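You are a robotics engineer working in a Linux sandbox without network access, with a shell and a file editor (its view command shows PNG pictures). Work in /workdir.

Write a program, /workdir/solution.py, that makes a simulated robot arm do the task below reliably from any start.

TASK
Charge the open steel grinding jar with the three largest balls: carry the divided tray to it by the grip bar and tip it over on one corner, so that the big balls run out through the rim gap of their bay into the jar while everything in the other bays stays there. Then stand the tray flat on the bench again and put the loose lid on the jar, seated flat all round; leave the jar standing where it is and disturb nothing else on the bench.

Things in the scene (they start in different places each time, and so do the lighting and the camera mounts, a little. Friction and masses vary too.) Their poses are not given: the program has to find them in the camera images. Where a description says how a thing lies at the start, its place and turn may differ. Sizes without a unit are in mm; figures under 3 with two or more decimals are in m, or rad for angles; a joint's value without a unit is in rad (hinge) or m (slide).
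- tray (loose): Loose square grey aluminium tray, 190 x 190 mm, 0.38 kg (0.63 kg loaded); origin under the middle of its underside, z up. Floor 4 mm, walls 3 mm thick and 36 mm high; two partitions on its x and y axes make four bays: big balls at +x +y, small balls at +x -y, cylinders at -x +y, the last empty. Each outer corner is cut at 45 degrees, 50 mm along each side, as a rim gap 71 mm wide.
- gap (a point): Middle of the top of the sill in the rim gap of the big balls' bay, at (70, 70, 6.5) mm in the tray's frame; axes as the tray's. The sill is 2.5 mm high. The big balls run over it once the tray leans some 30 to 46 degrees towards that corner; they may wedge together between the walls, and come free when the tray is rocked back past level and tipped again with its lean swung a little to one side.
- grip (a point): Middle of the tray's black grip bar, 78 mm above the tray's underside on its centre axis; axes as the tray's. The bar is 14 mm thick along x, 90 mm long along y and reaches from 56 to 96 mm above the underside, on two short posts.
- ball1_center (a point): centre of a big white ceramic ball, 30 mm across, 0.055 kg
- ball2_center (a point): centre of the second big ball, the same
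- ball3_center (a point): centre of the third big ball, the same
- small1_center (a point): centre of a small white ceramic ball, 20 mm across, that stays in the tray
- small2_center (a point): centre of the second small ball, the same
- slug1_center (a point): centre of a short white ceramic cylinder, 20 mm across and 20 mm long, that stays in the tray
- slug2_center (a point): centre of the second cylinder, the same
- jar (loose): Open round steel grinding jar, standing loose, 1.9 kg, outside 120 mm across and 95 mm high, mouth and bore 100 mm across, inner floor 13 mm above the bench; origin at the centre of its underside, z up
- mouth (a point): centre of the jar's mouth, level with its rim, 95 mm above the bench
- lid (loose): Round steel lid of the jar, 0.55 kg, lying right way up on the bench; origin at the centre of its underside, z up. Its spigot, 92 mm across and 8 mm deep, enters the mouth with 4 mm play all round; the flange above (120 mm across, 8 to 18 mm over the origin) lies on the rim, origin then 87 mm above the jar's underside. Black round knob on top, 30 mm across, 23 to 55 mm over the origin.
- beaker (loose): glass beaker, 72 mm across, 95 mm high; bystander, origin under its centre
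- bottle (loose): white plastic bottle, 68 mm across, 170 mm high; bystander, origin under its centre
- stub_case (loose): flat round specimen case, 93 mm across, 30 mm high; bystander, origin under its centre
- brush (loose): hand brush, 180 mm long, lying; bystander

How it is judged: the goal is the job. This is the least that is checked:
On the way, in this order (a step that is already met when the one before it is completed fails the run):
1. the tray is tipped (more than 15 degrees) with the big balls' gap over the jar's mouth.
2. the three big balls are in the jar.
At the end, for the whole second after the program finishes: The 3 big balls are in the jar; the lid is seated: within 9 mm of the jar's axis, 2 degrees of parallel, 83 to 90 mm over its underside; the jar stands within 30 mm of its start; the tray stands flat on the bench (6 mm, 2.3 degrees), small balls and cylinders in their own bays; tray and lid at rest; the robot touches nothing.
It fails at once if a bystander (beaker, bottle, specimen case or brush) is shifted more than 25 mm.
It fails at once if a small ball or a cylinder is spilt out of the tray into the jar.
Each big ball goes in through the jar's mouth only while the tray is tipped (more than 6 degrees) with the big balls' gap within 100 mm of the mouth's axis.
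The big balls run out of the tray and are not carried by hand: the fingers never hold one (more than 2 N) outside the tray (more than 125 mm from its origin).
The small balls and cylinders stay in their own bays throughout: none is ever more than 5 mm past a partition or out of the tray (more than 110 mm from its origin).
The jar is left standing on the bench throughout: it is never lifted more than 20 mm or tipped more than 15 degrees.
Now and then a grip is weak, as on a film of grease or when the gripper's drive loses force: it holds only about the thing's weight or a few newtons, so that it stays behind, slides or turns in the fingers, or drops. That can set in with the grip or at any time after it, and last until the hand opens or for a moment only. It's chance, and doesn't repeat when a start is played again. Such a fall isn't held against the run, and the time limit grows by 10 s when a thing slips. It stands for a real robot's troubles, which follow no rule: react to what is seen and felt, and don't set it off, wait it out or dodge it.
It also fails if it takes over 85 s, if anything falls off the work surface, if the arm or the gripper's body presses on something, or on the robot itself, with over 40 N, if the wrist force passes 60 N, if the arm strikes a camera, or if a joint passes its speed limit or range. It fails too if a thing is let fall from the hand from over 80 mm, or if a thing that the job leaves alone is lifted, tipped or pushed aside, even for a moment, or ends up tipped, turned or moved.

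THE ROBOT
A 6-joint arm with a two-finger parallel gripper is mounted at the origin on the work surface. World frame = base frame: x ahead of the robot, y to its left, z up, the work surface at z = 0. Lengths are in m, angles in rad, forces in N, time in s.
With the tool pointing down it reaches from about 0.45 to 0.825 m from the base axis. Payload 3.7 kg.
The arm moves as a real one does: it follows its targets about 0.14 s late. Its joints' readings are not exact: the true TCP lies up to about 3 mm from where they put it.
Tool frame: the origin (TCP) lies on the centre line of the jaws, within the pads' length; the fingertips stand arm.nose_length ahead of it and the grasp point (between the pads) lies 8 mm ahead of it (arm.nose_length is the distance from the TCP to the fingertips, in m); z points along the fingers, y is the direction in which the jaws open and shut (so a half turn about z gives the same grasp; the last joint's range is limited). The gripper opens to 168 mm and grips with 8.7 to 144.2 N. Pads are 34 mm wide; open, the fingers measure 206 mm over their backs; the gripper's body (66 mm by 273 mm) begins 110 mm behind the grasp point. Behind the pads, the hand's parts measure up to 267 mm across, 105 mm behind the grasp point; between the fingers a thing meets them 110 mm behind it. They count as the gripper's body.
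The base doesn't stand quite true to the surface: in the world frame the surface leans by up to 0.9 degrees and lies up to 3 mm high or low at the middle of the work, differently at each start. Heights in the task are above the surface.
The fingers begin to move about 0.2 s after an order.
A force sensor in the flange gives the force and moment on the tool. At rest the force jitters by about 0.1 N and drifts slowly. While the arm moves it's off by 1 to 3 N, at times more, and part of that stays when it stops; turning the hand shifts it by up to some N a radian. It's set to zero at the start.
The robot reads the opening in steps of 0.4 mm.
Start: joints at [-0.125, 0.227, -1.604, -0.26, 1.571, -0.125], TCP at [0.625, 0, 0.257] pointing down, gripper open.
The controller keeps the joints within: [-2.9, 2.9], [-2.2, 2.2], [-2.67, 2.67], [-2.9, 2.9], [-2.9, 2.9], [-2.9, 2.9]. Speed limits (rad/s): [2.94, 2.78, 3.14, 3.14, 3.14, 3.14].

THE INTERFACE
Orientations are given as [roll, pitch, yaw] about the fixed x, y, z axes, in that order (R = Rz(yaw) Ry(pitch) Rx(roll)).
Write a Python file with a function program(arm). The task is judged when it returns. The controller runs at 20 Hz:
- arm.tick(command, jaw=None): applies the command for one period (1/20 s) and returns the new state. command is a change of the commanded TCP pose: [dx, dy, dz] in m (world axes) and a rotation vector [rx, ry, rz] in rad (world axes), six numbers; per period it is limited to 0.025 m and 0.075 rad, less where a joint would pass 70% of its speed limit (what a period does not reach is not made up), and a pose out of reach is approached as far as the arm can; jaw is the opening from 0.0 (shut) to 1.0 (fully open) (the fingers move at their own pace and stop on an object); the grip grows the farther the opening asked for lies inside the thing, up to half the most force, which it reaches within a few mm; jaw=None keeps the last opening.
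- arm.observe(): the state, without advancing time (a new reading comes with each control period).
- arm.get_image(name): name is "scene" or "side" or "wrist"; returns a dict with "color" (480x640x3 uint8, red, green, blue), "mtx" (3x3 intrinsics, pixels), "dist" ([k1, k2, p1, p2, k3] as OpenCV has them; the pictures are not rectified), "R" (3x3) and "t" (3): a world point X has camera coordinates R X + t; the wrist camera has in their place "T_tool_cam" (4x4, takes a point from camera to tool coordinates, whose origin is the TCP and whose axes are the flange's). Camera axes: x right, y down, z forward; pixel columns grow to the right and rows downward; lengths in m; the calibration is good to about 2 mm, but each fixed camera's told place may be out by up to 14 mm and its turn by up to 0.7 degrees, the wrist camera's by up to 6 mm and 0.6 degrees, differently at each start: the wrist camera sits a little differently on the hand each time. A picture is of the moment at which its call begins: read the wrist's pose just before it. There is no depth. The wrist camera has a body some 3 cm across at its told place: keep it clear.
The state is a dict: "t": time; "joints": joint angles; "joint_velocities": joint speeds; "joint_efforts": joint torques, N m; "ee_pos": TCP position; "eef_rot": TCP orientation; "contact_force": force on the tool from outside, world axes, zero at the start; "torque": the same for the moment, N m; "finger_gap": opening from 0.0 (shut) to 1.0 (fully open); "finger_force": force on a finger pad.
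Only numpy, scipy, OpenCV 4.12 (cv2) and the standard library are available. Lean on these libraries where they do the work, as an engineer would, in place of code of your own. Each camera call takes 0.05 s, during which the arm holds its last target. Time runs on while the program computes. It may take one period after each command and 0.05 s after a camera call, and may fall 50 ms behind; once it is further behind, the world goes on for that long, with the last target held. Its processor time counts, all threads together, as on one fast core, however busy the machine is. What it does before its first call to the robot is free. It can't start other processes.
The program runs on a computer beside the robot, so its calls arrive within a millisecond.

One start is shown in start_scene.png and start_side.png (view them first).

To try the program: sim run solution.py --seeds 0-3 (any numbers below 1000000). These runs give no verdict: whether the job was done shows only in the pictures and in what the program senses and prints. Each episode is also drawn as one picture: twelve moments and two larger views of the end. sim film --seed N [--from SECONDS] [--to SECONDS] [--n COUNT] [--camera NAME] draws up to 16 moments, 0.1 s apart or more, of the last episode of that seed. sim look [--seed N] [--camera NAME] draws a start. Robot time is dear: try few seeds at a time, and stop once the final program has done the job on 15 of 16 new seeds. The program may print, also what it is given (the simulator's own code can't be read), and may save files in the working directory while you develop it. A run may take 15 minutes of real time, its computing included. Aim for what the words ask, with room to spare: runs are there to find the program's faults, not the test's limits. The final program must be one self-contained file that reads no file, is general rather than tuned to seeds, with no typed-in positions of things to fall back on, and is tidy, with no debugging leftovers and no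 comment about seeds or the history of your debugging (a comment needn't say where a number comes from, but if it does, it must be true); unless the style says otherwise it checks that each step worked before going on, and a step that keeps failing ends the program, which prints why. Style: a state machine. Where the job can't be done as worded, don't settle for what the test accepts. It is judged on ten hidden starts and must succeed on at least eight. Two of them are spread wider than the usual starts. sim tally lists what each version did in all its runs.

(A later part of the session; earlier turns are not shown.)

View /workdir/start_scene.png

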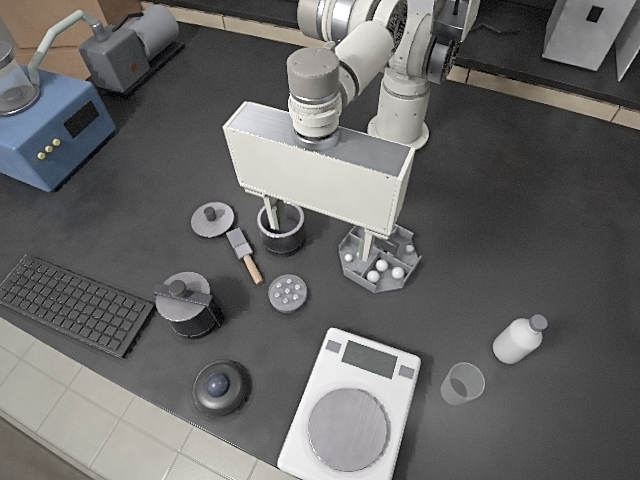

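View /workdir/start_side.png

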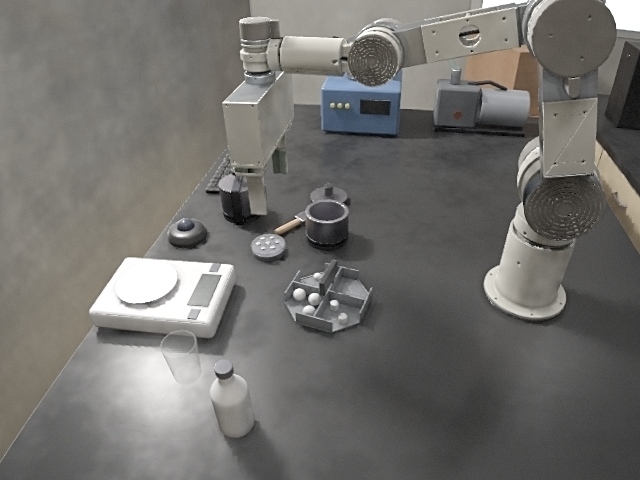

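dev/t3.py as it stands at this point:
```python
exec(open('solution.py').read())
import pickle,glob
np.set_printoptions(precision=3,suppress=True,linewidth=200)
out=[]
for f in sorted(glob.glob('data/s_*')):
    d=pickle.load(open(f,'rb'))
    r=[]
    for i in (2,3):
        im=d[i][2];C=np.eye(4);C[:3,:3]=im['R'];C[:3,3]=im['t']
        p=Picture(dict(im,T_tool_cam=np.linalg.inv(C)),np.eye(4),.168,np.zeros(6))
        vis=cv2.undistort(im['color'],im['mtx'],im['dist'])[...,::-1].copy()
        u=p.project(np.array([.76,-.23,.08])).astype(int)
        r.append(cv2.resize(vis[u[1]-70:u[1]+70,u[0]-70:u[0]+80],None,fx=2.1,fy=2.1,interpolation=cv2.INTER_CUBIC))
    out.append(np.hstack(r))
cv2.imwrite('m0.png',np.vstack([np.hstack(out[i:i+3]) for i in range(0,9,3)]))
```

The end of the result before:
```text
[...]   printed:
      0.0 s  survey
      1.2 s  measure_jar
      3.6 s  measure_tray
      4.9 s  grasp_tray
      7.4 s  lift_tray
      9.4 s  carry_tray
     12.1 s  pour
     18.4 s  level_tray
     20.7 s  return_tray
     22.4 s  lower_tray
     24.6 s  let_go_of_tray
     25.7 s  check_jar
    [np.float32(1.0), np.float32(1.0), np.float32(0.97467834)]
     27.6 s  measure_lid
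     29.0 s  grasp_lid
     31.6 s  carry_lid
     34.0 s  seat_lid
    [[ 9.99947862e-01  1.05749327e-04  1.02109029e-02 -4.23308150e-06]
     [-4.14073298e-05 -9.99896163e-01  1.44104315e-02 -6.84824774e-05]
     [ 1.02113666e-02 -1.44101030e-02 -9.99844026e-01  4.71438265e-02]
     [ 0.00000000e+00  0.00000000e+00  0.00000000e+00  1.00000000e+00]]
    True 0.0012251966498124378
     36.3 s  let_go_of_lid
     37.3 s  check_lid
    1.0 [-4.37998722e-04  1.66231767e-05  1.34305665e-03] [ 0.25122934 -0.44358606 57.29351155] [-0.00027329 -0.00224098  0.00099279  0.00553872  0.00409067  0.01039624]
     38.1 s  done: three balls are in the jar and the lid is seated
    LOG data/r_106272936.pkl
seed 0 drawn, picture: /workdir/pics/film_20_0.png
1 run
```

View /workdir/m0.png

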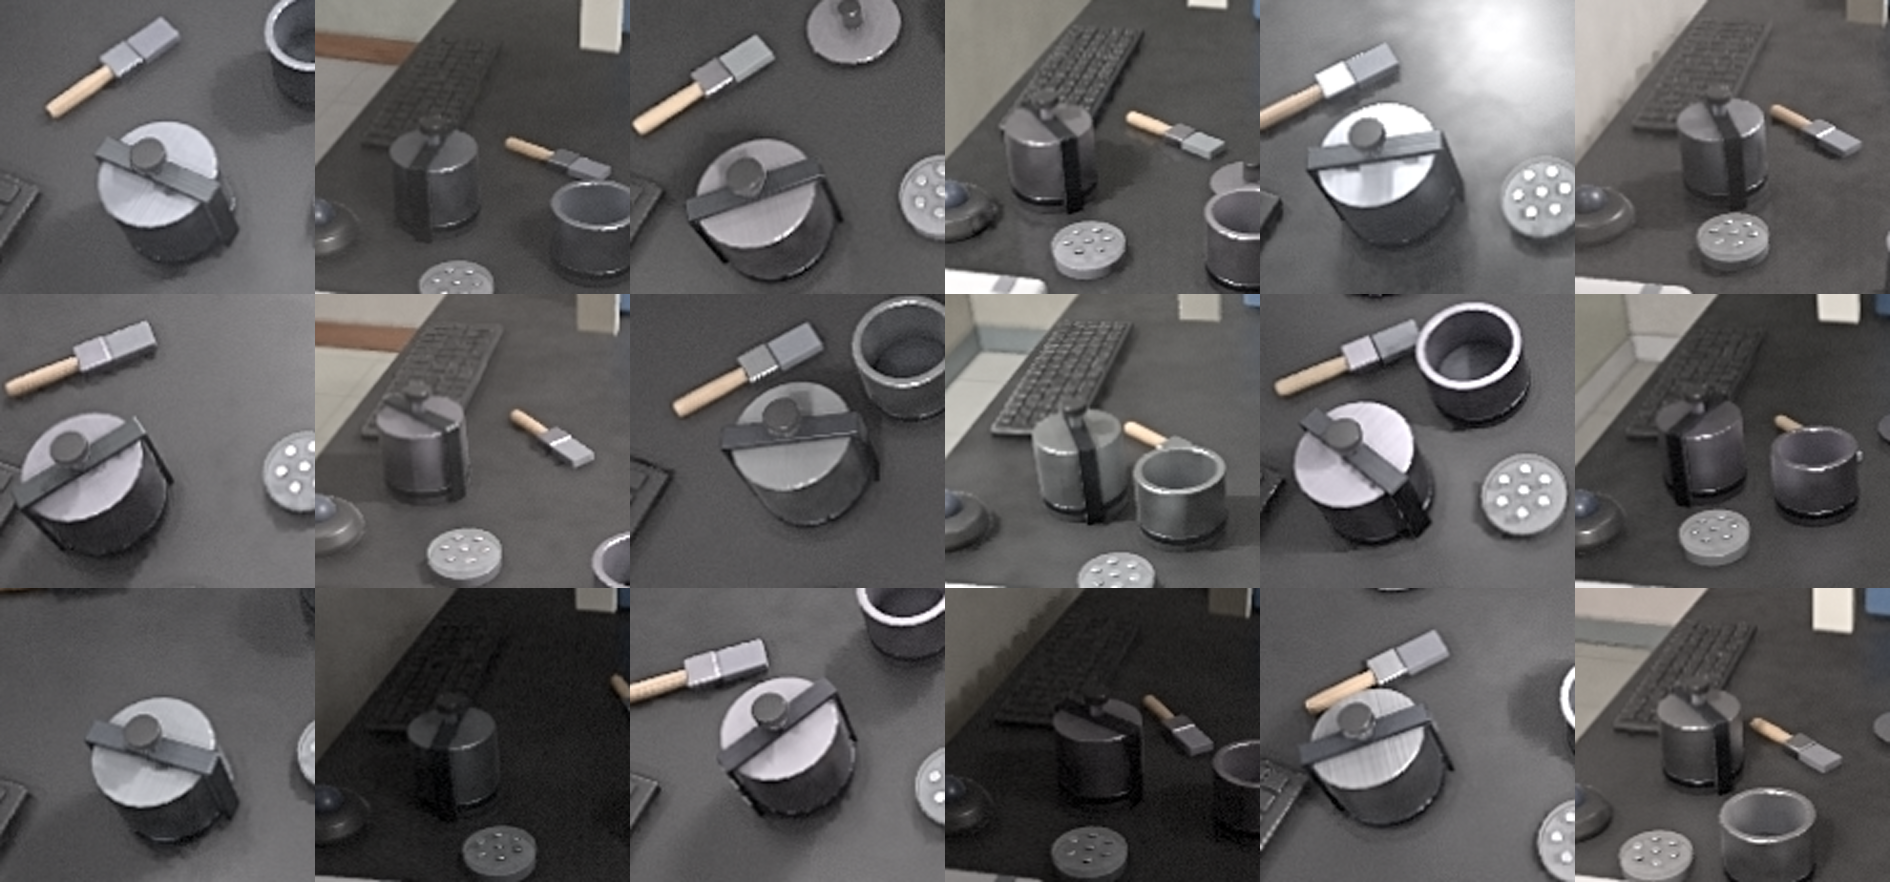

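```bash
cd /workdir; cat > dev/show.py <<'E'
import sys
exec(open('solution.py').read())
import pickle
np.set_printoptions(precision=2,suppress=True,linewidth=200)
log,ims=pickle.load(open(sys.argv[1],'rb'));a,b=map(float,sys.argv[2:4])
def hand(s): return pose(s['ee_pos'],Rotation.from_euler('xyz',s['eef_rot']).as_rotvec())
sel=[x for x in ims if a<=x[0]['t']<=b]
if len(sel)>20: sel=[sel[int(i)] for i in np.linspace(0,len(sel)-1,20)]
out=[]
for s,im,m,held,ih,poses in sel:
    p=Picture(im,hand(s),s['finger_gap']*.168,m)
    vis=cv2.undistort(im['color'],im['mtx'],im['dist'])[...,::-1].copy(); vis[p.clear<1]=vis[p.clear<1]*.7
    txt='%.1f tilt %.1f'%(s['t'],np.arccos(-p.hand[2,2])/DEG)
    if held:
        f=p.fit(MODELS[held],p.hand@ih,IN_HAND[held],(5,3));T=np.linalg.inv(p.hand)@f.pose
        for u in p.project(apply(f.pose,MODELS[held].points)): cv2.circle(vis,tuple(np.rint(u).astype(int)),1,(0,0,255),-1)
        B=p.balls_in_bay(f.pose) if held=='tray' else []
        print(txt,'q %.2f'%f.quality,T[:3,3]*1e3,rotvec_of(T@np.linalg.inv(ih))/DEG,np.array([x[0] for x in B]),'F',s['contact_force'],round(s['finger_force'],1))
    cv2.putText(vis,txt,(5,25),0,.8,(0,255,255),2);out.append(cv2.resize(vis[:380],None,fx=.75,fy=.75,interpolation=cv2.INTER_AREA))
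out+=[out[0]*0]*(-len(out)%4)
cv2.imwrite('m0.png',np.vstack([np.hstack(out[i:i+4]) for i in range(0,len(out),4)]))
E
cat > dev/sig.py <<'E'
import sys,pickle,numpy as np
np.set_printoptions(precision=2,suppress=True,linewidth=200)
log,ims=pickle.load(open(sys.argv[1],'rb'));a,b=map(float,sys.argv[2:4])
for s,j in log[::int(sys.argv[4]) if len(sys.argv)>4 else 1]:
    if a<=s['t']<=b: print('%.2f'%s['t'],np.array(s['ee_pos'])*1e3,'F',s['contact_force'],'M',s['torque'],'jaw %.1f gap %.1f ff %.1f'%(j*168,s['finger_gap']*168,s['finger_force']))
E
python3 dev/show.py data/r_106272936.pkl 7 19; python3 dev/sig.py data/r_106272936.pkl 6 8.5 2;python3 dev/sig.py data/r_106272936.pkl 23.6 25.2;python3 dev/sig.py data/r_106272936.pkl 35 37
```

View /workdir/m0.png

View /workdir/pics/film_20_0.png

```text
7.4 tilt 0.1 q 0.96 [-0.66  1.04 84.38] [-0.24 -0.04  0.34] [0.99 0.98 0.78] F [ 6.61 -9.65  3.18] 72.1
7.8 tilt 0.3 q 0.96 [-0.66  0.83 84.37] [0.2  0.01 0.  ] [1.   0.97 0.75] F [  8.17 -10.02  -7.16] 72.1
8.2 tilt 0.1 q 0.95 [-0.67  0.83 84.44] [ 0.06  0.03 -0.04] [1.   0.99 0.77] F [  7.81 -10.16  -5.88] 72.1
8.7 tilt 0.3 q 0.96 [-0.69  0.83 84.44] [ 0.09  0.01 -0.03] [1.   0.99 0.75] F [  7.69 -12.14  -9.16] 72.1
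9.2 tilt 0.2 q 0.96 [-0.81  0.86 84.57] [ 0.04  0.05 -0.02] [1.   0.98 0.8 ] F [  8.55 -10.13  -4.36] 72.1
10.2 tilt 0.1 q 0.94 [-0.79  0.84 84.64] [-0.11  0.11 -0.06] [1.   0.98 0.56] F [ 7.76 -7.68 -6.8 ] 72.1
10.7 tilt 0.2 q 0.95 [-0.75  0.82 84.58] [ 0.17  0.19 -0.02] [1.  1.  0.5] F [ 9.23 -8.98 -5.13] 72.1
11.2 tilt 0.3 q 0.95 [-0.75  0.79 84.5 ] [0.38 0.22 0.03] [1.   0.99 0.61] F [ 6.38 -5.72 -6.55] 72.1
11.7 tilt 0.3 q 0.95 [-0.83  0.74 84.46] [0.42 0.12 0.05] [1.   1.   0.99] F [ 7.3  -5.64 -5.29] 72.1
12.2 tilt 0.1 q 0.92 [-0.89  0.72 84.44] [ 0.47 -0.02  0.06] [1.   0.95 0.95] F [ 7.28 -5.59 -6.66] 72.1
13.2 tilt 1.3 q 0.90 [-0.93  0.7  84.44] [ 0.46 -0.02  0.07] [1.   1.   0.76] F [ 7.56 -5.88 -5.57] 72.1
13.7 tilt 2.3 q 0.90 [-0.94  0.69 84.42] [ 0.51 -0.06  0.08] [1.   0.97 0.76] F [ 7.3  -6.24 -5.92] 72.1
14.2 tilt 3.0 q 0.89 [-0.96  0.69 84.43] [ 0.56 -0.1   0.06] [1.   0.9  0.77] F [ 7.29 -5.44 -5.58] 72.1
14.7 tilt 3.7 q 0.90 [-0.94  0.69 84.42] [ 0.56 -0.08  0.06] [1.   0.91 0.76] F [ 6.91 -5.54 -6.3 ] 72.1
15.2 tilt 7.7 q 0.90 [-0.88  0.69 84.43] [0.57 0.05 0.04] [1.   0.9  0.69] F [ 6.52 -5.27 -5.72] 72.1
16.2 tilt 23.0 q 0.86 [-1.16  0.49 84.82] [0.67 0.02 0.04] [0.93 0.89 0.87] F [ 7.53 -5.71 -3.59] 72.1
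16.7 tilt 32.0 q 0.86 [-1.39  0.29 85.4 ] [1.14 0.15 0.2 ] [0.96 0.94 0.88] F [ 6.86 -5.88 -2.41] 72.1
17.2 tilt 40.2 q 0.75 [-1.54  1.56 81.52] [-1.23 -0.09  0.32] [0.94 0.93 0.88] F [ 6.7  -5.7  -1.48] 72.1
17.7 tilt 46.6 q 0.85 [-1.82  1.51 81.54] [-1.19 -0.27  0.43] [0.55 0.44 0.37] F [ 6.26 -6.05  0.05] 71.9
18.4 tilt 50.1 q 0.80 [-1.34  1.56 81.49] [-1.09  0.32  0.31] [0.55 0.41 0.35] F [ 7.06 -7.23  0.38] 72.1
6.06 [543.25 176.06 123.41] F [  8.7  -10.07   0.75] M [-0.35 -0.27 -0.09] jaw 54.0 gap 54.2 ff 0.0
6.16 [542.3  175.88 106.96] F [  7.07 -10.18   0.07] M [-0.35 -0.25 -0.08] jaw 54.0 gap 54.2 ff 0.0
6.26 [541.16 175.68  93.56] F [  6.74 -11.06  -1.15] M [-0.36 -0.26 -0.08] jaw 54.0 gap 53.8 ff 0.0
6.36 [540.67 175.59  86.85] F [  7.85 -10.54  -1.53] M [-0.36 -0.26 -0.08] jaw 54.0 gap 53.8 ff 0.0
6.46 [541.55 175.75  86.63] F [  8.07 -10.42   0.3 ] M [-0.34 -0.31 -0.09] jaw 54.0 gap 53.8 ff 0.0
6.56 [542.13 175.85  87.32] F [  7.39 -10.9   -0.08] M [-0.36 -0.26 -0.08] jaw 54.0 gap 53.8 ff 0.0
6.66 [542.21 175.87  87.41] F [  7.75 -10.12   0.28] M [-0.35 -0.26 -0.09] jaw 31.1 gap 53.8 ff 0.0
6.76 [542.07 175.84  87.3 ] F [  7.5  -10.26   0.19] M [-0.36 -0.25 -0.09] jaw 25.3 gap 53.8 ff 0.0
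6.86 [542.01 175.82  87.24] F [  7.22 -10.2   -0.17] M [-0.35 -0.25 -0.09] jaw 19.5 gap 44.5 ff 0.0
6.96 [541.99 175.69  87.12] F [  7.38 -10.19   0.04] M [-0.35 -0.24 -0.09] jaw 13.6 gap 30.2 ff 0.0
7.06 [541.9  175.49  86.8 ] F [  7.55 -10.26  -0.12] M [-0.36 -0.25 -0.09] jaw 7.8 gap 21.5 ff 0.0
7.16 [541.8  175.39  86.53] F [ 7.63 -9.84  0.38] M [-0.35 -0.25 -0.09] jaw 2.0 gap 15.4 ff 0.0
7.26 [541.85 175.38  86.53] F [ 6.21 -9.66  3.4 ] M [-0.25  0.32 -0.16] jaw 2.0 gap 13.6 ff 72.1
7.36 [541.85 175.37  86.53] F [ 6.61 -9.65  3.18] M [-0.26  0.32 -0.16] jaw 2.0 gap 13.6 ff 72.1
7.51 [541.85 175.37  86.53] F [ 6.3  -9.3   3.16] M [-0.25  0.32 -0.15] jaw 2.0 gap 13.6 ff 72.1
7.61 [541.6  175.31  86.53] F [10.23 -9.37  2.33] M [-0.21 -0.69 -0.08] jaw 2.0 gap 13.6 ff 72.1
7.71 [539.54 174.88  87.25] F [ 7.05 -9.79 -8.3 ] M [-0.3  -0.18 -0.08] jaw 2.0 gap 13.6 ff 72.1
7.81 [539.96 174.95  92.76] F [  8.17 -10.02  -7.16] M [-0.3  -0.26 -0.09] jaw 2.0 gap 13.6 ff 72.1
7.96 [542.33 175.37 101.23] F [  7.78 -10.31  -4.92] M [-0.28 -0.36 -0.09] jaw 2.0 gap 13.6 ff 72.1
8.06 [541.95 175.31 101.66] F [  8.2  -10.12  -6.57] M [-0.28 -0.32 -0.09] jaw 2.0 gap 13.6 ff 72.1
8.16 [541.62 175.24 101.39] F [  7.97 -10.26  -6.13] M [-0.27 -0.3  -0.08] jaw 2.0 gap 13.6 ff 72.1
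8.31 [541.69 175.26 101.4 ] F [  7.79 -10.34  -5.85] M [-0.28 -0.31 -0.09] jaw 2.0 gap 13.6 ff 72.1
8.41 [541.61 175.25 101.33] F [  7.81 -10.4   -5.67] M [-0.28 -0.34 -0.08] jaw 2.0 gap 13.6 ff 72.1
23.61 [542.85 174.74  96.22] F [  8.04 -10.57  -4.31] M [-0.34 -0.27 -0.1 ] jaw 2.0 gap 13.6 ff 72.1
23.66 [542.95 174.8   96.41] F [  7.63 -10.74  -4.12] M [-0.35 -0.26 -0.09] jaw 2.0 gap 13.6 ff 72.1
23.71 [542.94 174.82  96.43] F [  7.48 -10.78  -4.17] M [-0.35 -0.25 -0.1 ] jaw 2.0 gap 13.6 ff 72.1
23.76 [542.93 174.83  96.41] F [  7.73 -10.74  -4.28] M [-0.35 -0.22 -0.09] jaw 2.0 gap 13.6 ff 72.1
23.81 [543.05 174.86  96.43] F [  7.68 -10.61  -3.89] M [-0.35 -0.23 -0.09] jaw 2.0 gap 13.6 ff 72.1
23.86 [543.16 174.88  96.19] F [  7.91 -10.64  -3.86] M [-0.35 -0.26 -0.09] jaw 2.0 gap 13.6 ff 72.1
23.91 [543.12 174.87  95.55] F [  8.14 -10.78  -3.86] M [-0.34 -0.26 -0.09] jaw 2.0 gap 13.6 ff 72.1
23.96 [542.95 174.84  94.63] F [  8.64 -10.05  -4.27] M [-0.33 -0.25 -0.09] jaw 2.0 gap 13.6 ff 72.1
24.01 [542.74 174.81  93.64] F [  7.28 -10.37  -4.01] M [-0.34 -0.24 -0.09] jaw 2.0 gap 13.6 ff 72.1
24.06 [542.58 174.78  92.71] F [  7.81 -10.27  -4.96] M [-0.33 -0.25 -0.09] jaw 2.0 gap 13.6 ff 72.1
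24.11 [542.49 174.76  91.9 ] F [ 8.24 -9.85 -4.  ] M [-0.34 -0.25 -0.09] jaw 2.0 gap 13.6 ff 72.1
24.16 [542.46 174.76  91.21] F [  8.03 -10.22  -3.52] M [-0.33 -0.26 -0.08] jaw 2.0 gap 13.6 ff 72.1
24.21 [542.47 174.76  90.6 ] F [  8.1  -10.35  -3.86] M [-0.33 -0.27 -0.09] jaw 2.0 gap 13.6 ff 72.1
24.26 [542.49 174.76  90.02] F [  8.67 -10.39  -3.96] M [-0.34 -0.27 -0.09] jaw 2.0 gap 13.6 ff 72.1
24.31 [542.5  174.77  89.44] F [  8.02 -10.79  -3.83] M [-0.35 -0.27 -0.1 ] jaw 2.0 gap 13.6 ff 72.1
24.36 [542.52 174.77  88.86] F [  7.88 -10.45  -3.66] M [-0.34 -0.28 -0.09] jaw 2.0 gap 13.6 ff 72.1
24.41 [542.52 174.77  88.26] F [  7.79 -10.37  -3.41] M [-0.34 -0.27 -0.09] jaw 2.0 gap 13.6 ff 72.1
24.46 [542.51 174.76  87.65] F [  7.38 -10.84  -3.73] M [-0.34 -0.25 -0.09] jaw 2.0 gap 13.6 ff 72.1
24.51 [542.57 174.77  87.1 ] F [  7.59 -11.28   0.  ] M [-0.34 -0.04 -0.07] jaw 2.0 gap 13.6 ff 72.1
24.56 [542.85 174.83  86.8 ] F [  6.74 -11.36   4.6 ] M [-0.31  0.63  0.09] jaw 2.0 gap 13.6 ff 72.2
24.61 [542.93 174.83  86.7 ] F [  8.08 -12.11   7.12] M [-0.44  0.49  0.07] jaw 53.6 gap 13.6 ff 72.2
24.66 [542.83 174.84  86.81] F [ 7.47 -9.67  4.13] M [ 0.03  0.43 -0.01] jaw 53.6 gap 13.6 ff 72.2
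24.71 [542.66 174.82  86.99] F [ 8.16 -9.47  1.44] M [ 0.15 -0.07 -0.17] jaw 53.6 gap 13.6 ff 72.1
24.76 [542.5  174.79  87.13] F [ 7.58 -9.39 -0.67] M [-0.05 -0.18 -0.14] jaw 53.6 gap 13.6 ff 72.1
24.81 [542.41 174.76  87.23] F [ 7.01 -9.8   0.42] M [-0.34 -0.22 -0.08] jaw 53.6 gap 17.2 ff 0.0
24.86 [542.38 174.76  87.3 ] F [ 7.93 -9.82  0.35] M [-0.35 -0.24 -0.08] jaw 53.6 gap 23.3 ff 0.0
24.91 [542.34 174.75  87.31] F [ 7.13 -9.84  0.39] M [-0.34 -0.24 -0.08] jaw 53.6 gap 30.5 ff 0.0
24.96 [542.29 174.74  87.3 ] F [ 7.16 -9.82  0.17] M [-0.35 -0.24 -0.08] jaw 53.6 gap 38.4 ff 0.0
25.01 [542.26 174.74  87.29] F [ 7.17 -9.97  0.49] M [-0.35 -0.24 -0.09] jaw 53.6 gap 45.9 ff 0.0
25.06 [542.17 174.72  87.29] F [  7.97 -10.1    0.34] M [-0.34 -0.26 -0.08] jaw 53.6 gap 51.0 ff 0.0
25.11 [541.77 174.65  87.4 ] F [ 7.92 -9.99 -1.31] M [-0.34 -0.28 -0.08] jaw 53.6 gap 52.8 ff 0.0
25.16 [541.09 174.53  88.39] F [  7.84 -10.88  -1.79] M [-0.34 -0.27 -0.08] jaw 53.6 gap 53.5 ff 0.0
35.01 [486.21 -50.99 147.62] F [ 2.67 -0.6  -5.33] M [ 0.05 -0.07 -0.02] jaw 18.0 gap 29.1 ff 72.1
35.06 [486.38 -51.06 147.93] F [ 2.41 -0.6  -5.15] M [ 0.06 -0.05 -0.02] jaw 18.0 gap 29.1 ff 72.1
35.11 [486.49 -51.1  148.19] F [ 2.82 -0.43 -5.39] M [ 0.06 -0.03 -0.02] jaw 18.0 gap 29.1 ff 72.1
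35.16 [486.68 -51.15 148.39] F [ 2.83 -0.97 -5.32] M [ 0.06 -0.05 -0.01] jaw 18.0 gap 29.1 ff 72.1
35.21 [486.89 -51.2  148.52] F [ 2.16 -0.36 -4.94] M [ 0.06 -0.04 -0.02] jaw 18.0 gap 29.1 ff 72.1
35.26 [487.02 -51.24 148.4 ] F [ 2.2  -1.14 -4.5 ] M [ 0.05 -0.04 -0.03] jaw 18.0 gap 29.1 ff 72.1
35.31 [487.01 -51.23 147.91] F [ 1.27 -0.43 -3.92] M [ 0.06 -0.02 -0.02] jaw 18.0 gap 29.1 ff 72.1
35.36 [486.89 -51.2  147.14] F [ 2.22 -0.82 -4.39] M [ 0.06 -0.03 -0.02] jaw 18.0 gap 29.1 ff 72.1
35.41 [486.73 -51.16 146.24] F [ 2.07 -0.74 -5.07] M [ 0.05 -0.03 -0.03] jaw 18.0 gap 29.1 ff 72.1
35.46 [486.61 -51.13 145.37] F [ 1.74 -0.98 -4.67] M [ 0.05 -0.03 -0.03] jaw 18.0 gap 29.1 ff 72.1
35.51 [486.53 -51.11 144.57] F [ 2.25 -1.02 -4.58] M [ 0.05 -0.03 -0.02] jaw 18.0 gap 29.1 ff 72.1
35.56 [486.5  -51.1  143.87] F [ 2.33 -1.35 -4.48] M [ 0.05 -0.03 -0.02] jaw 18.0 gap 29.1 ff 72.1
35.61 [486.5  -51.1  143.25] F [ 2.06 -1.07 -4.7 ] M [ 0.05 -0.04 -0.02] jaw 18.0 gap 29.1 ff 72.1
35.66 [486.51 -51.1  142.66] F [ 2.64 -0.61 -4.73] M [ 0.05 -0.04 -0.02] jaw 18.0 gap 29.1 ff 72.1
35.71 [486.52 -51.11 142.07] F [ 2.07 -0.66 -4.76] M [ 0.06 -0.03 -0.02] jaw 18.0 gap 29.1 ff 72.1
35.76 [486.53 -51.11 141.49] F [ 2.74 -0.54 -4.65] M [ 0.05 -0.03 -0.02] jaw 18.0 gap 29.1 ff 72.1
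35.81 [486.53 -51.11 140.89] F [ 2.48 -0.21 -4.65] M [ 0.05 -0.01 -0.02] jaw 18.0 gap 29.1 ff 72.1
35.86 [486.52 -51.11 140.29] F [ 1.56 -0.6  -4.54] M [ 0.06 -0.01 -0.01] jaw 18.0 gap 29.1 ff 72.1
35.91 [486.52 -51.1  139.68] F [ 2.06 -1.14 -4.56] M [ 0.05 -0.03 -0.01] jaw 18.0 gap 29.1 ff 72.1
35.96 [486.52 -51.1  139.07] F [ 2.21 -0.56 -4.22] M [ 0.06 -0.04 -0.02] jaw 18.0 gap 29.1 ff 72.1
36.01 [486.51 -51.1  138.47] F [ 2.26 -0.56 -3.8 ] M [ 0.06 -0.04 -0.02] jaw 18.0 gap 29.1 ff 72.1
36.06 [486.52 -51.1  137.87] F [ 2.6  -0.43 -3.98] M [ 0.05 -0.05 -0.02] jaw 18.0 gap 29.1 ff 72.1
36.11 [486.51 -51.1  137.26] F [ 2.26 -0.62 -4.21] M [ 0.07 -0.05 -0.02] jaw 18.0 gap 29.1 ff 72.1
36.16 [486.51 -51.1  136.66] F [ 2.22 -0.45 -4.46] M [ 0.06 -0.05 -0.03] jaw 18.0 gap 29.1 ff 72.1
36.21 [486.67 -51.15 136.23] F [ 1.2  -1.81  0.85] M [0.19 0.24 0.02] jaw 18.0 gap 29.1 ff 72.1
36.26 [487.06 -51.22 136.05] F [ 0.55 -0.69  4.01] M [0.48 0.31 0.06] jaw 18.0 gap 29.1 ff 72.2
36.31 [487.13 -51.24 135.96] F [ 0.93 -1.86  5.9 ] M [0.25 0.29 0.05] jaw 69.1 gap 29.1 ff 72.2
36.36 [486.98 -51.19 136.03] F [ 3.32 -1.34  3.88] M [ 0.32 -0.45 -0.08] jaw 69.1 gap 29.1 ff 72.2
36.41 [486.7  -51.11 136.12] F [ 3.24 -0.33  1.4 ] M [ 0.35 -0.44 -0.08] jaw 69.1 gap 29.1 ff 72.2
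36.46 [486.43 -51.04 136.18] F [ 3.2  -0.95  0.91] M [ 0.3  -0.36 -0.08] jaw 69.1 gap 29.1 ff 72.1
36.51 [486.18 -51.02 136.15] F [ 2.43 -0.8  -0.01] M [ 0.02 -0.06 -0.02] jaw 69.1 gap 32.3 ff 0.0
36.56 [486.07 -50.98 136.12] F [ 2.54 -0.52 -0.23] M [ 0.03 -0.04 -0.02] jaw 69.1 gap 38.8 ff 0.0
36.61 [486.1  -50.99 136.16] F [ 2.24 -0.47 -0.28] M [ 0.03 -0.05 -0.02] jaw 69.1 gap 45.9 ff 0.0
36.66 [486.18 -51.01 136.26] F [ 2.21 -0.69 -0.1 ] M [ 0.03 -0.05 -0.02] jaw 69.1 gap 53.5 ff 0.0
36.71 [486.26 -51.03 136.35] F [ 2.06 -0.53 -0.21] M [ 0.03 -0.06 -0.02] jaw 69.1 gap 61.0 ff 0.0
36.76 [486.25 -51.03 136.45] F [ 2.44 -0.55 -0.05] M [ 0.01 -0.08 -0.03] jaw 69.1 gap 66.4 ff 0.0
36.81 [485.96 -50.95 136.75] F [ 2.48 -0.96 -0.8 ] M [ 0.03 -0.1  -0.02] jaw 69.1 gap 68.2 ff 0.0
36.86 [485.29 -50.78 138.03] F [ 1.97 -1.15 -2.22] M [ 0.02 -0.08 -0.02] jaw 69.1 gap 68.9 ff 0.0
36.91 [484.57 -50.59 141.57] F [ 3.36 -0.82 -4.61] M [ 0.   -0.07 -0.02] jaw 69.1 gap 68.9 ff 0.0
36.96 [484.21 -50.5  148.29] F [ 2.57 -0.38 -3.73] M [ 0.02 -0.04 -0.03] jaw 69.1 gap 68.9 ff 0.0
```

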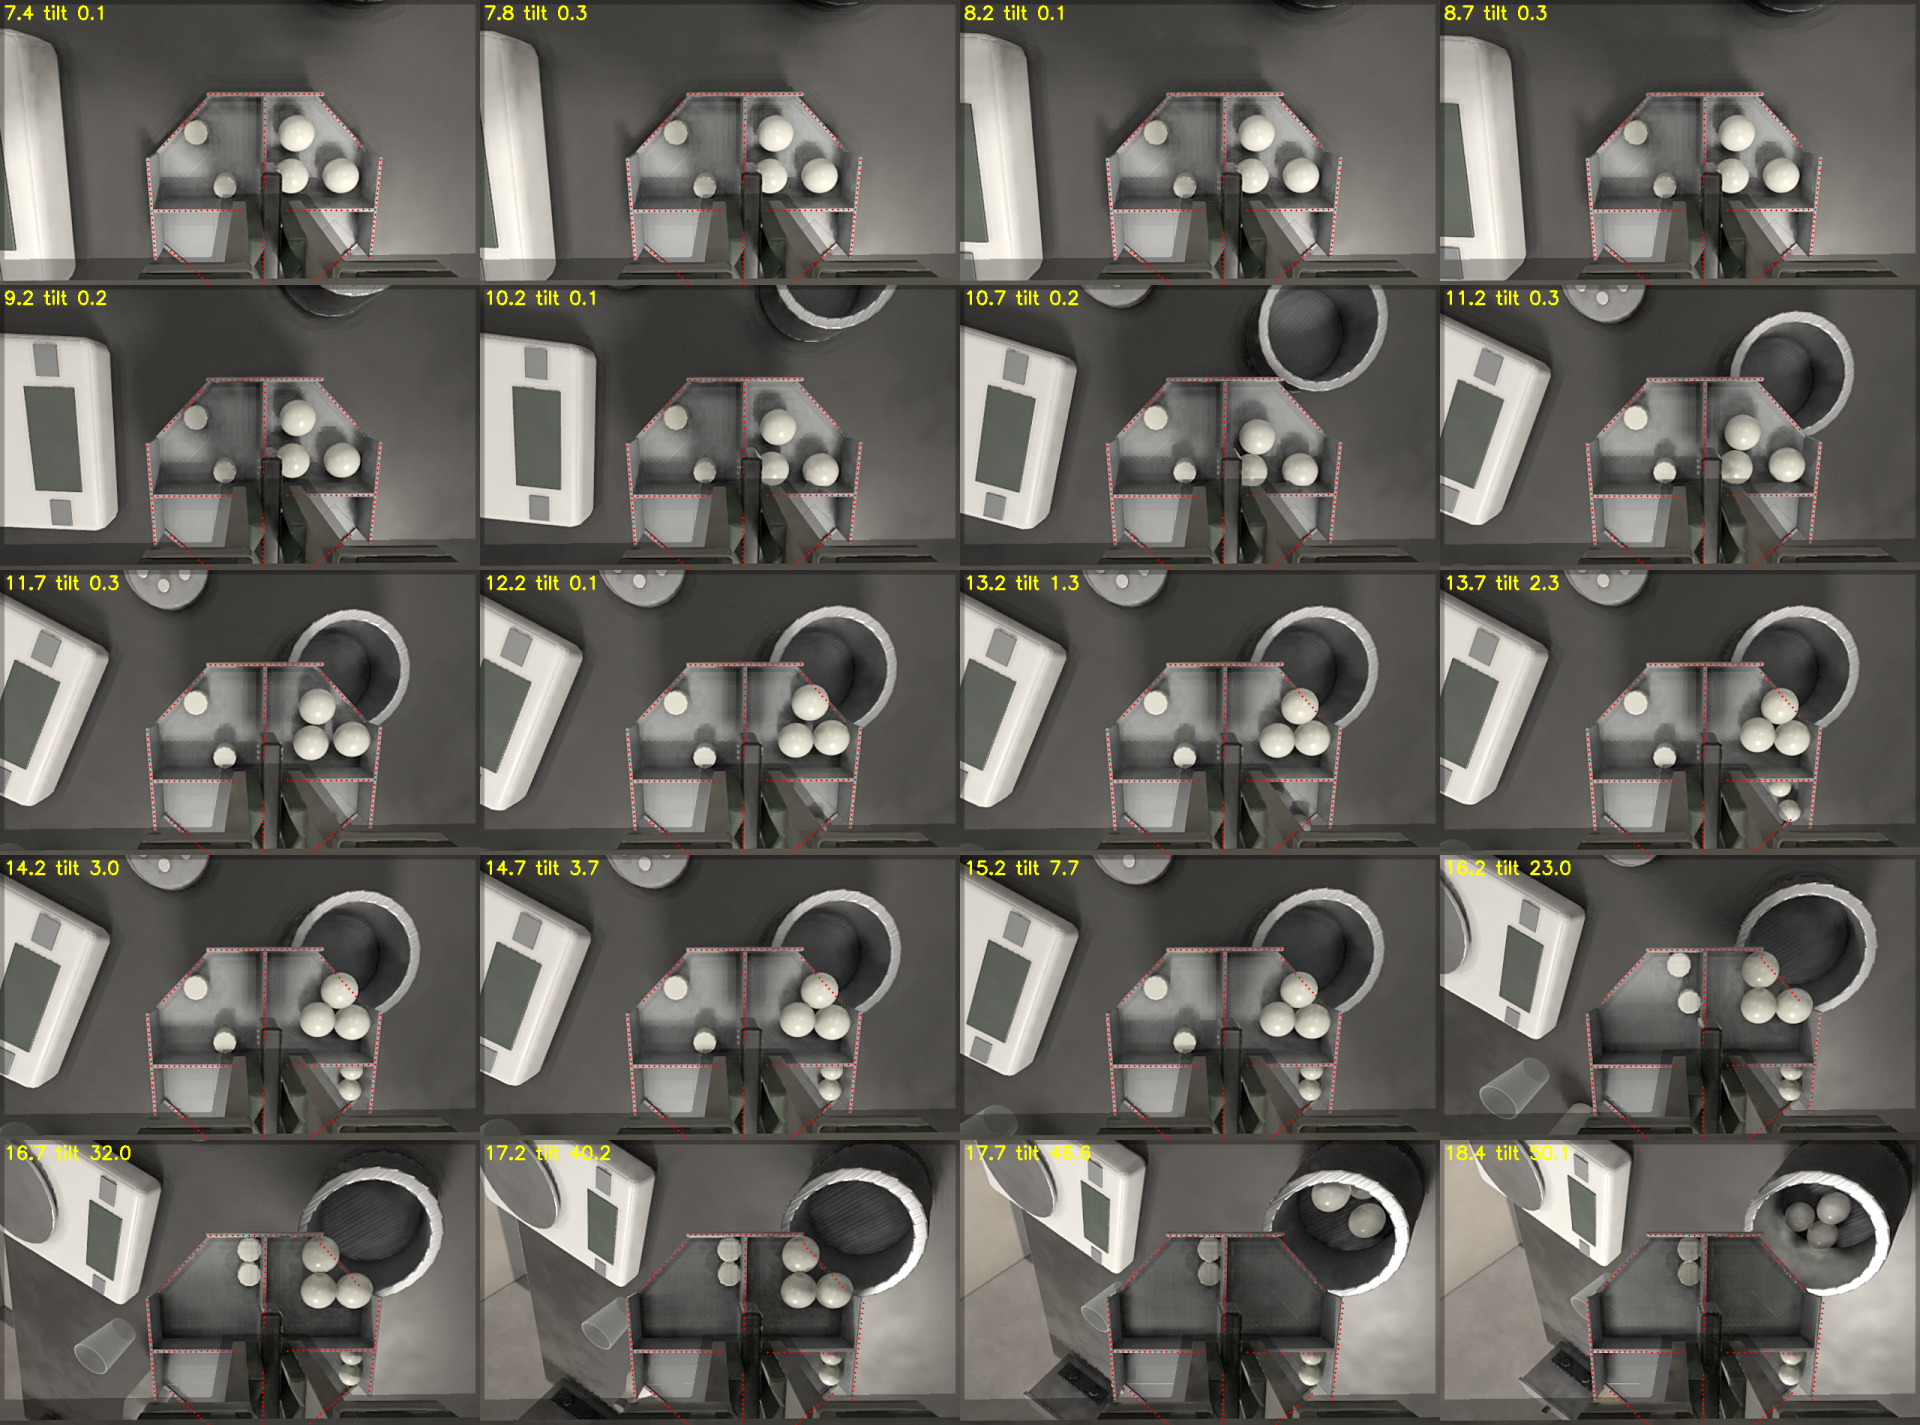

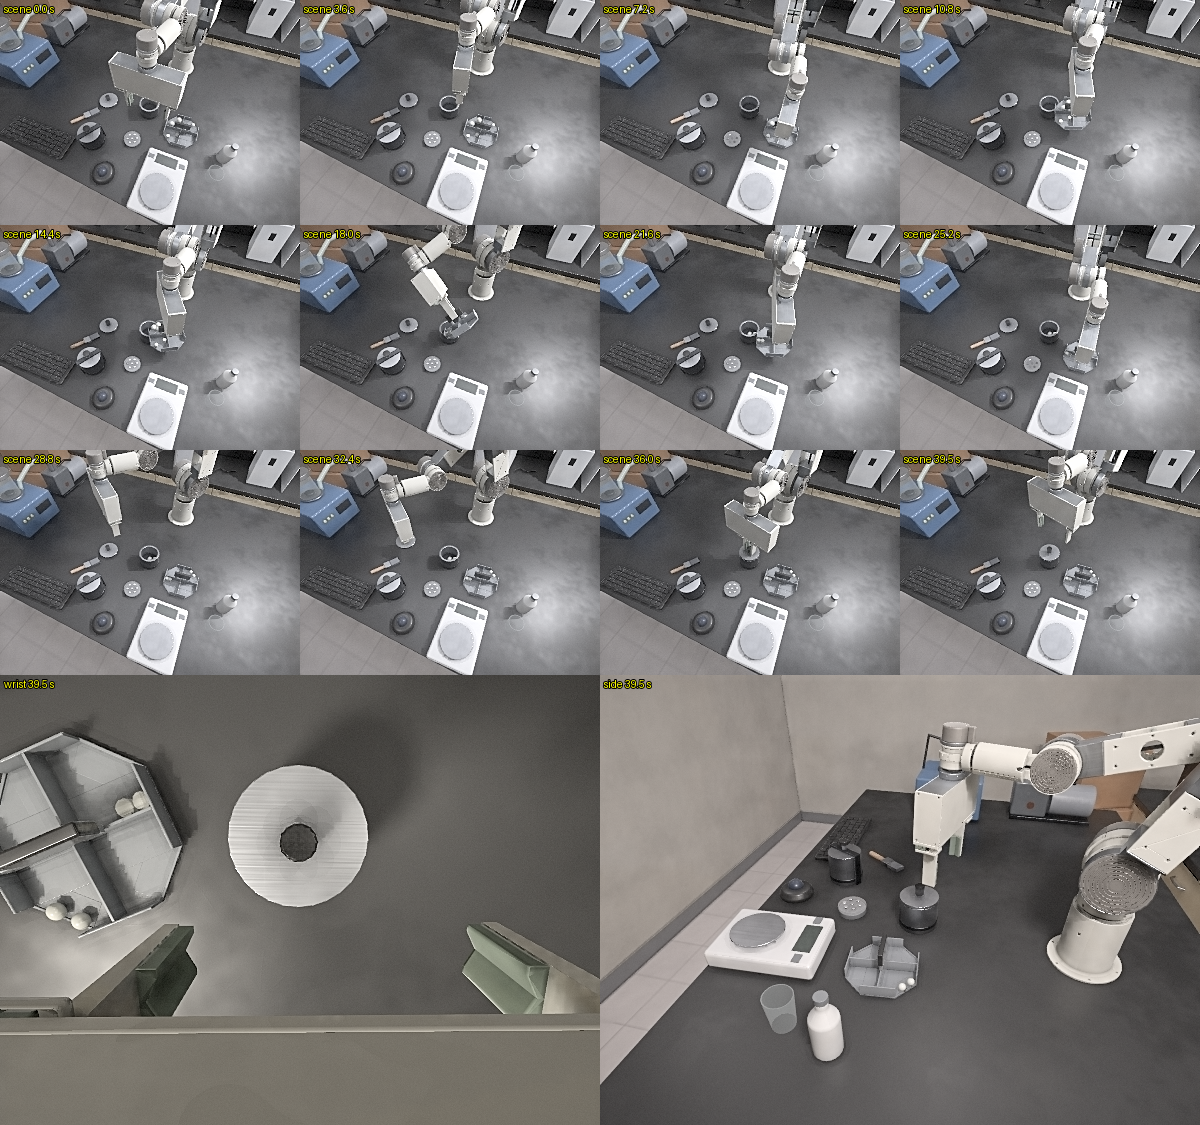

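```bash
cd /workdir; cat > dev/t3.py <<'E'
exec(open('solution.py').read())
import pickle,glob
np.set_printoptions(precision=3,suppress=True,linewidth=200)
def hand(s): return pose(s['ee_pos'],Rotation.from_euler('xyz',s['eef_rot']).as_rotvec())
out=[]
for f in sorted(glob.glob('data/s_*')):
    d=pickle.load(open(f,'rb'))
    im=d[2][2];C=np.eye(4);C[:3,:3]=im['R'];C[:3,3]=im['t']
    p=Picture(dict(im,T_tool_cam=np.linalg.inv(C)),np.eye(4),.168,np.zeros(6));p.clear[:]=1
    w=Picture(d[0][2],hand(d[0][1]),.168,np.zeros(6))
    MODELS['c']=circle(.064,.12,BRIGHT_LEFT)
    best=None
    for x in np.arange(.72,.84,.02):
      for y in np.arange(-.28,-.16,.02):
        g=p.fit(MODELS['c'],upright((x,y,0)),(.02,.02,.04,0,0,0))
        if best is None or g.quality>best.quality: best=g
    # height of base ring, seen from the wrist
    print(best.quality,best.pose[:3,3])
    T=best.pose
    vis=cv2.undistort(d[0][2]['color'],w.K,d[0][2]['dist'])[...,::-1].copy()
    v2=cv2.undistort(im['color'],im['mtx'],im['dist'])[...,::-1].copy()
    s=d[3][2];C[:3,:3]=s['R'];C[:3,3]=s['t'];q=Picture(dict(s,T_tool_cam=np.linalg.inv(C)),np.eye(4),.168,np.zeros(6))
    v3=cv2.convertScaleAbs(cv2.undistort(s['color'],s['mtx'],s['dist'])[...,::-1],alpha=1.8)
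    r=[]
    for pp,v in ((p,v2),(q,v3)):
        u=pp.project(np.array([.76,-.23,.08])).astype(int)-70
        c=cv2.resize(v[u[1]:u[1]+140,u[0]:u[0]+150],None,fx=2.1,fy=2.1,interpolation=cv2.INTER_CUBIC)
        for X in np.r_[MODELS['c'].points[::3],circle(.064,0,0).points[::3],circle(.02,.165,0).points[::3]]:
            cv2.circle(c,tuple(np.rint((pp.project(apply(T,X))-u+.5)*2.1).astype(int)),1,(0,0,255),-1)
        r.append(c)
    out.append(np.hstack(r))
cv2.imwrite('m0.png',np.vstack([np.hstack(out[i:i+3]) for i in range(0,9,3)]))
ih=np.linalg.inv(np.linalg.inv(pointing_down(.083*UP,np.pi/2)))
for jx,jy in ((.40,0),(.43,-.2),(.55,0),(.55,-.2),(.63,-.23),(.68,-.25),(.7,0),(.75,-.1)):
    ok=[]
    for dr in range(-180,180,5):
        Q=[joints_for(pouring_pose(upright((jx,jy,0)),dr*DEG,l,s)@ih) for l in (ROCK_LEAN,25*DEG,48*DEG) for s in (-12*DEG,12*DEG)]
        ok.append('#' if all(q is not None and np.all(abs(q)<JOINT_RANGE-.15) and abs(q[2])>.35 and np.sin(q[4])>.4 for q in Q) else '.')
    print('%.2f %5.2f'%(jx,jy),' '.join(''.join(ok[i:i+9]) for i in range(0,72,9)))
E
python3 dev/t3.py
```

View /workdir/m0.png

```text
0.8962962962962963 [ 0.769 -0.221 -0.07 ]
0.9037037037037037 [ 0.805 -0.239 -0.068]
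0.8888888888888888 [ 0.766 -0.274 -0.066]
0.9037037037037037 [ 0.806 -0.288 -0.052]
0.8888888888888888 [ 0.736 -0.236 -0.066]
0.9111111111111111 [ 0.785 -0.292 -0.069]
0.8962962962962963 [ 0.759 -0.236 -0.076]
0.8888888888888888 [ 0.741 -0.247 -0.06 ]
0.8222222222222222 [ 0.764 -0.296 -0.082]
0.40  0.00 ......... ......### ######... ......... ......... ...####.. ......... .........
0.43 -0.20 ......... .######## ######... ......... ..####### ###...... ......... .........
0.55  0.00 ......... ...###### ######### ###...... #.....### ######### ......... .........
0.55 -0.20 ######### ######### ####..... ......... ......### #####.... ......... #########
0.63 -0.23 ######### ########. ......... ......... ......... ..####... ......... #########
0.68 -0.25 .....#### #####.... ......... ......... ......... ....##... ......... .........
0.70  0.00 .....#### ######### #........ ......... ......... .......## #........ ....#....
0.75 -0.10 ......... ..#####.. ......... ......... ......... ........# ......... .........
```

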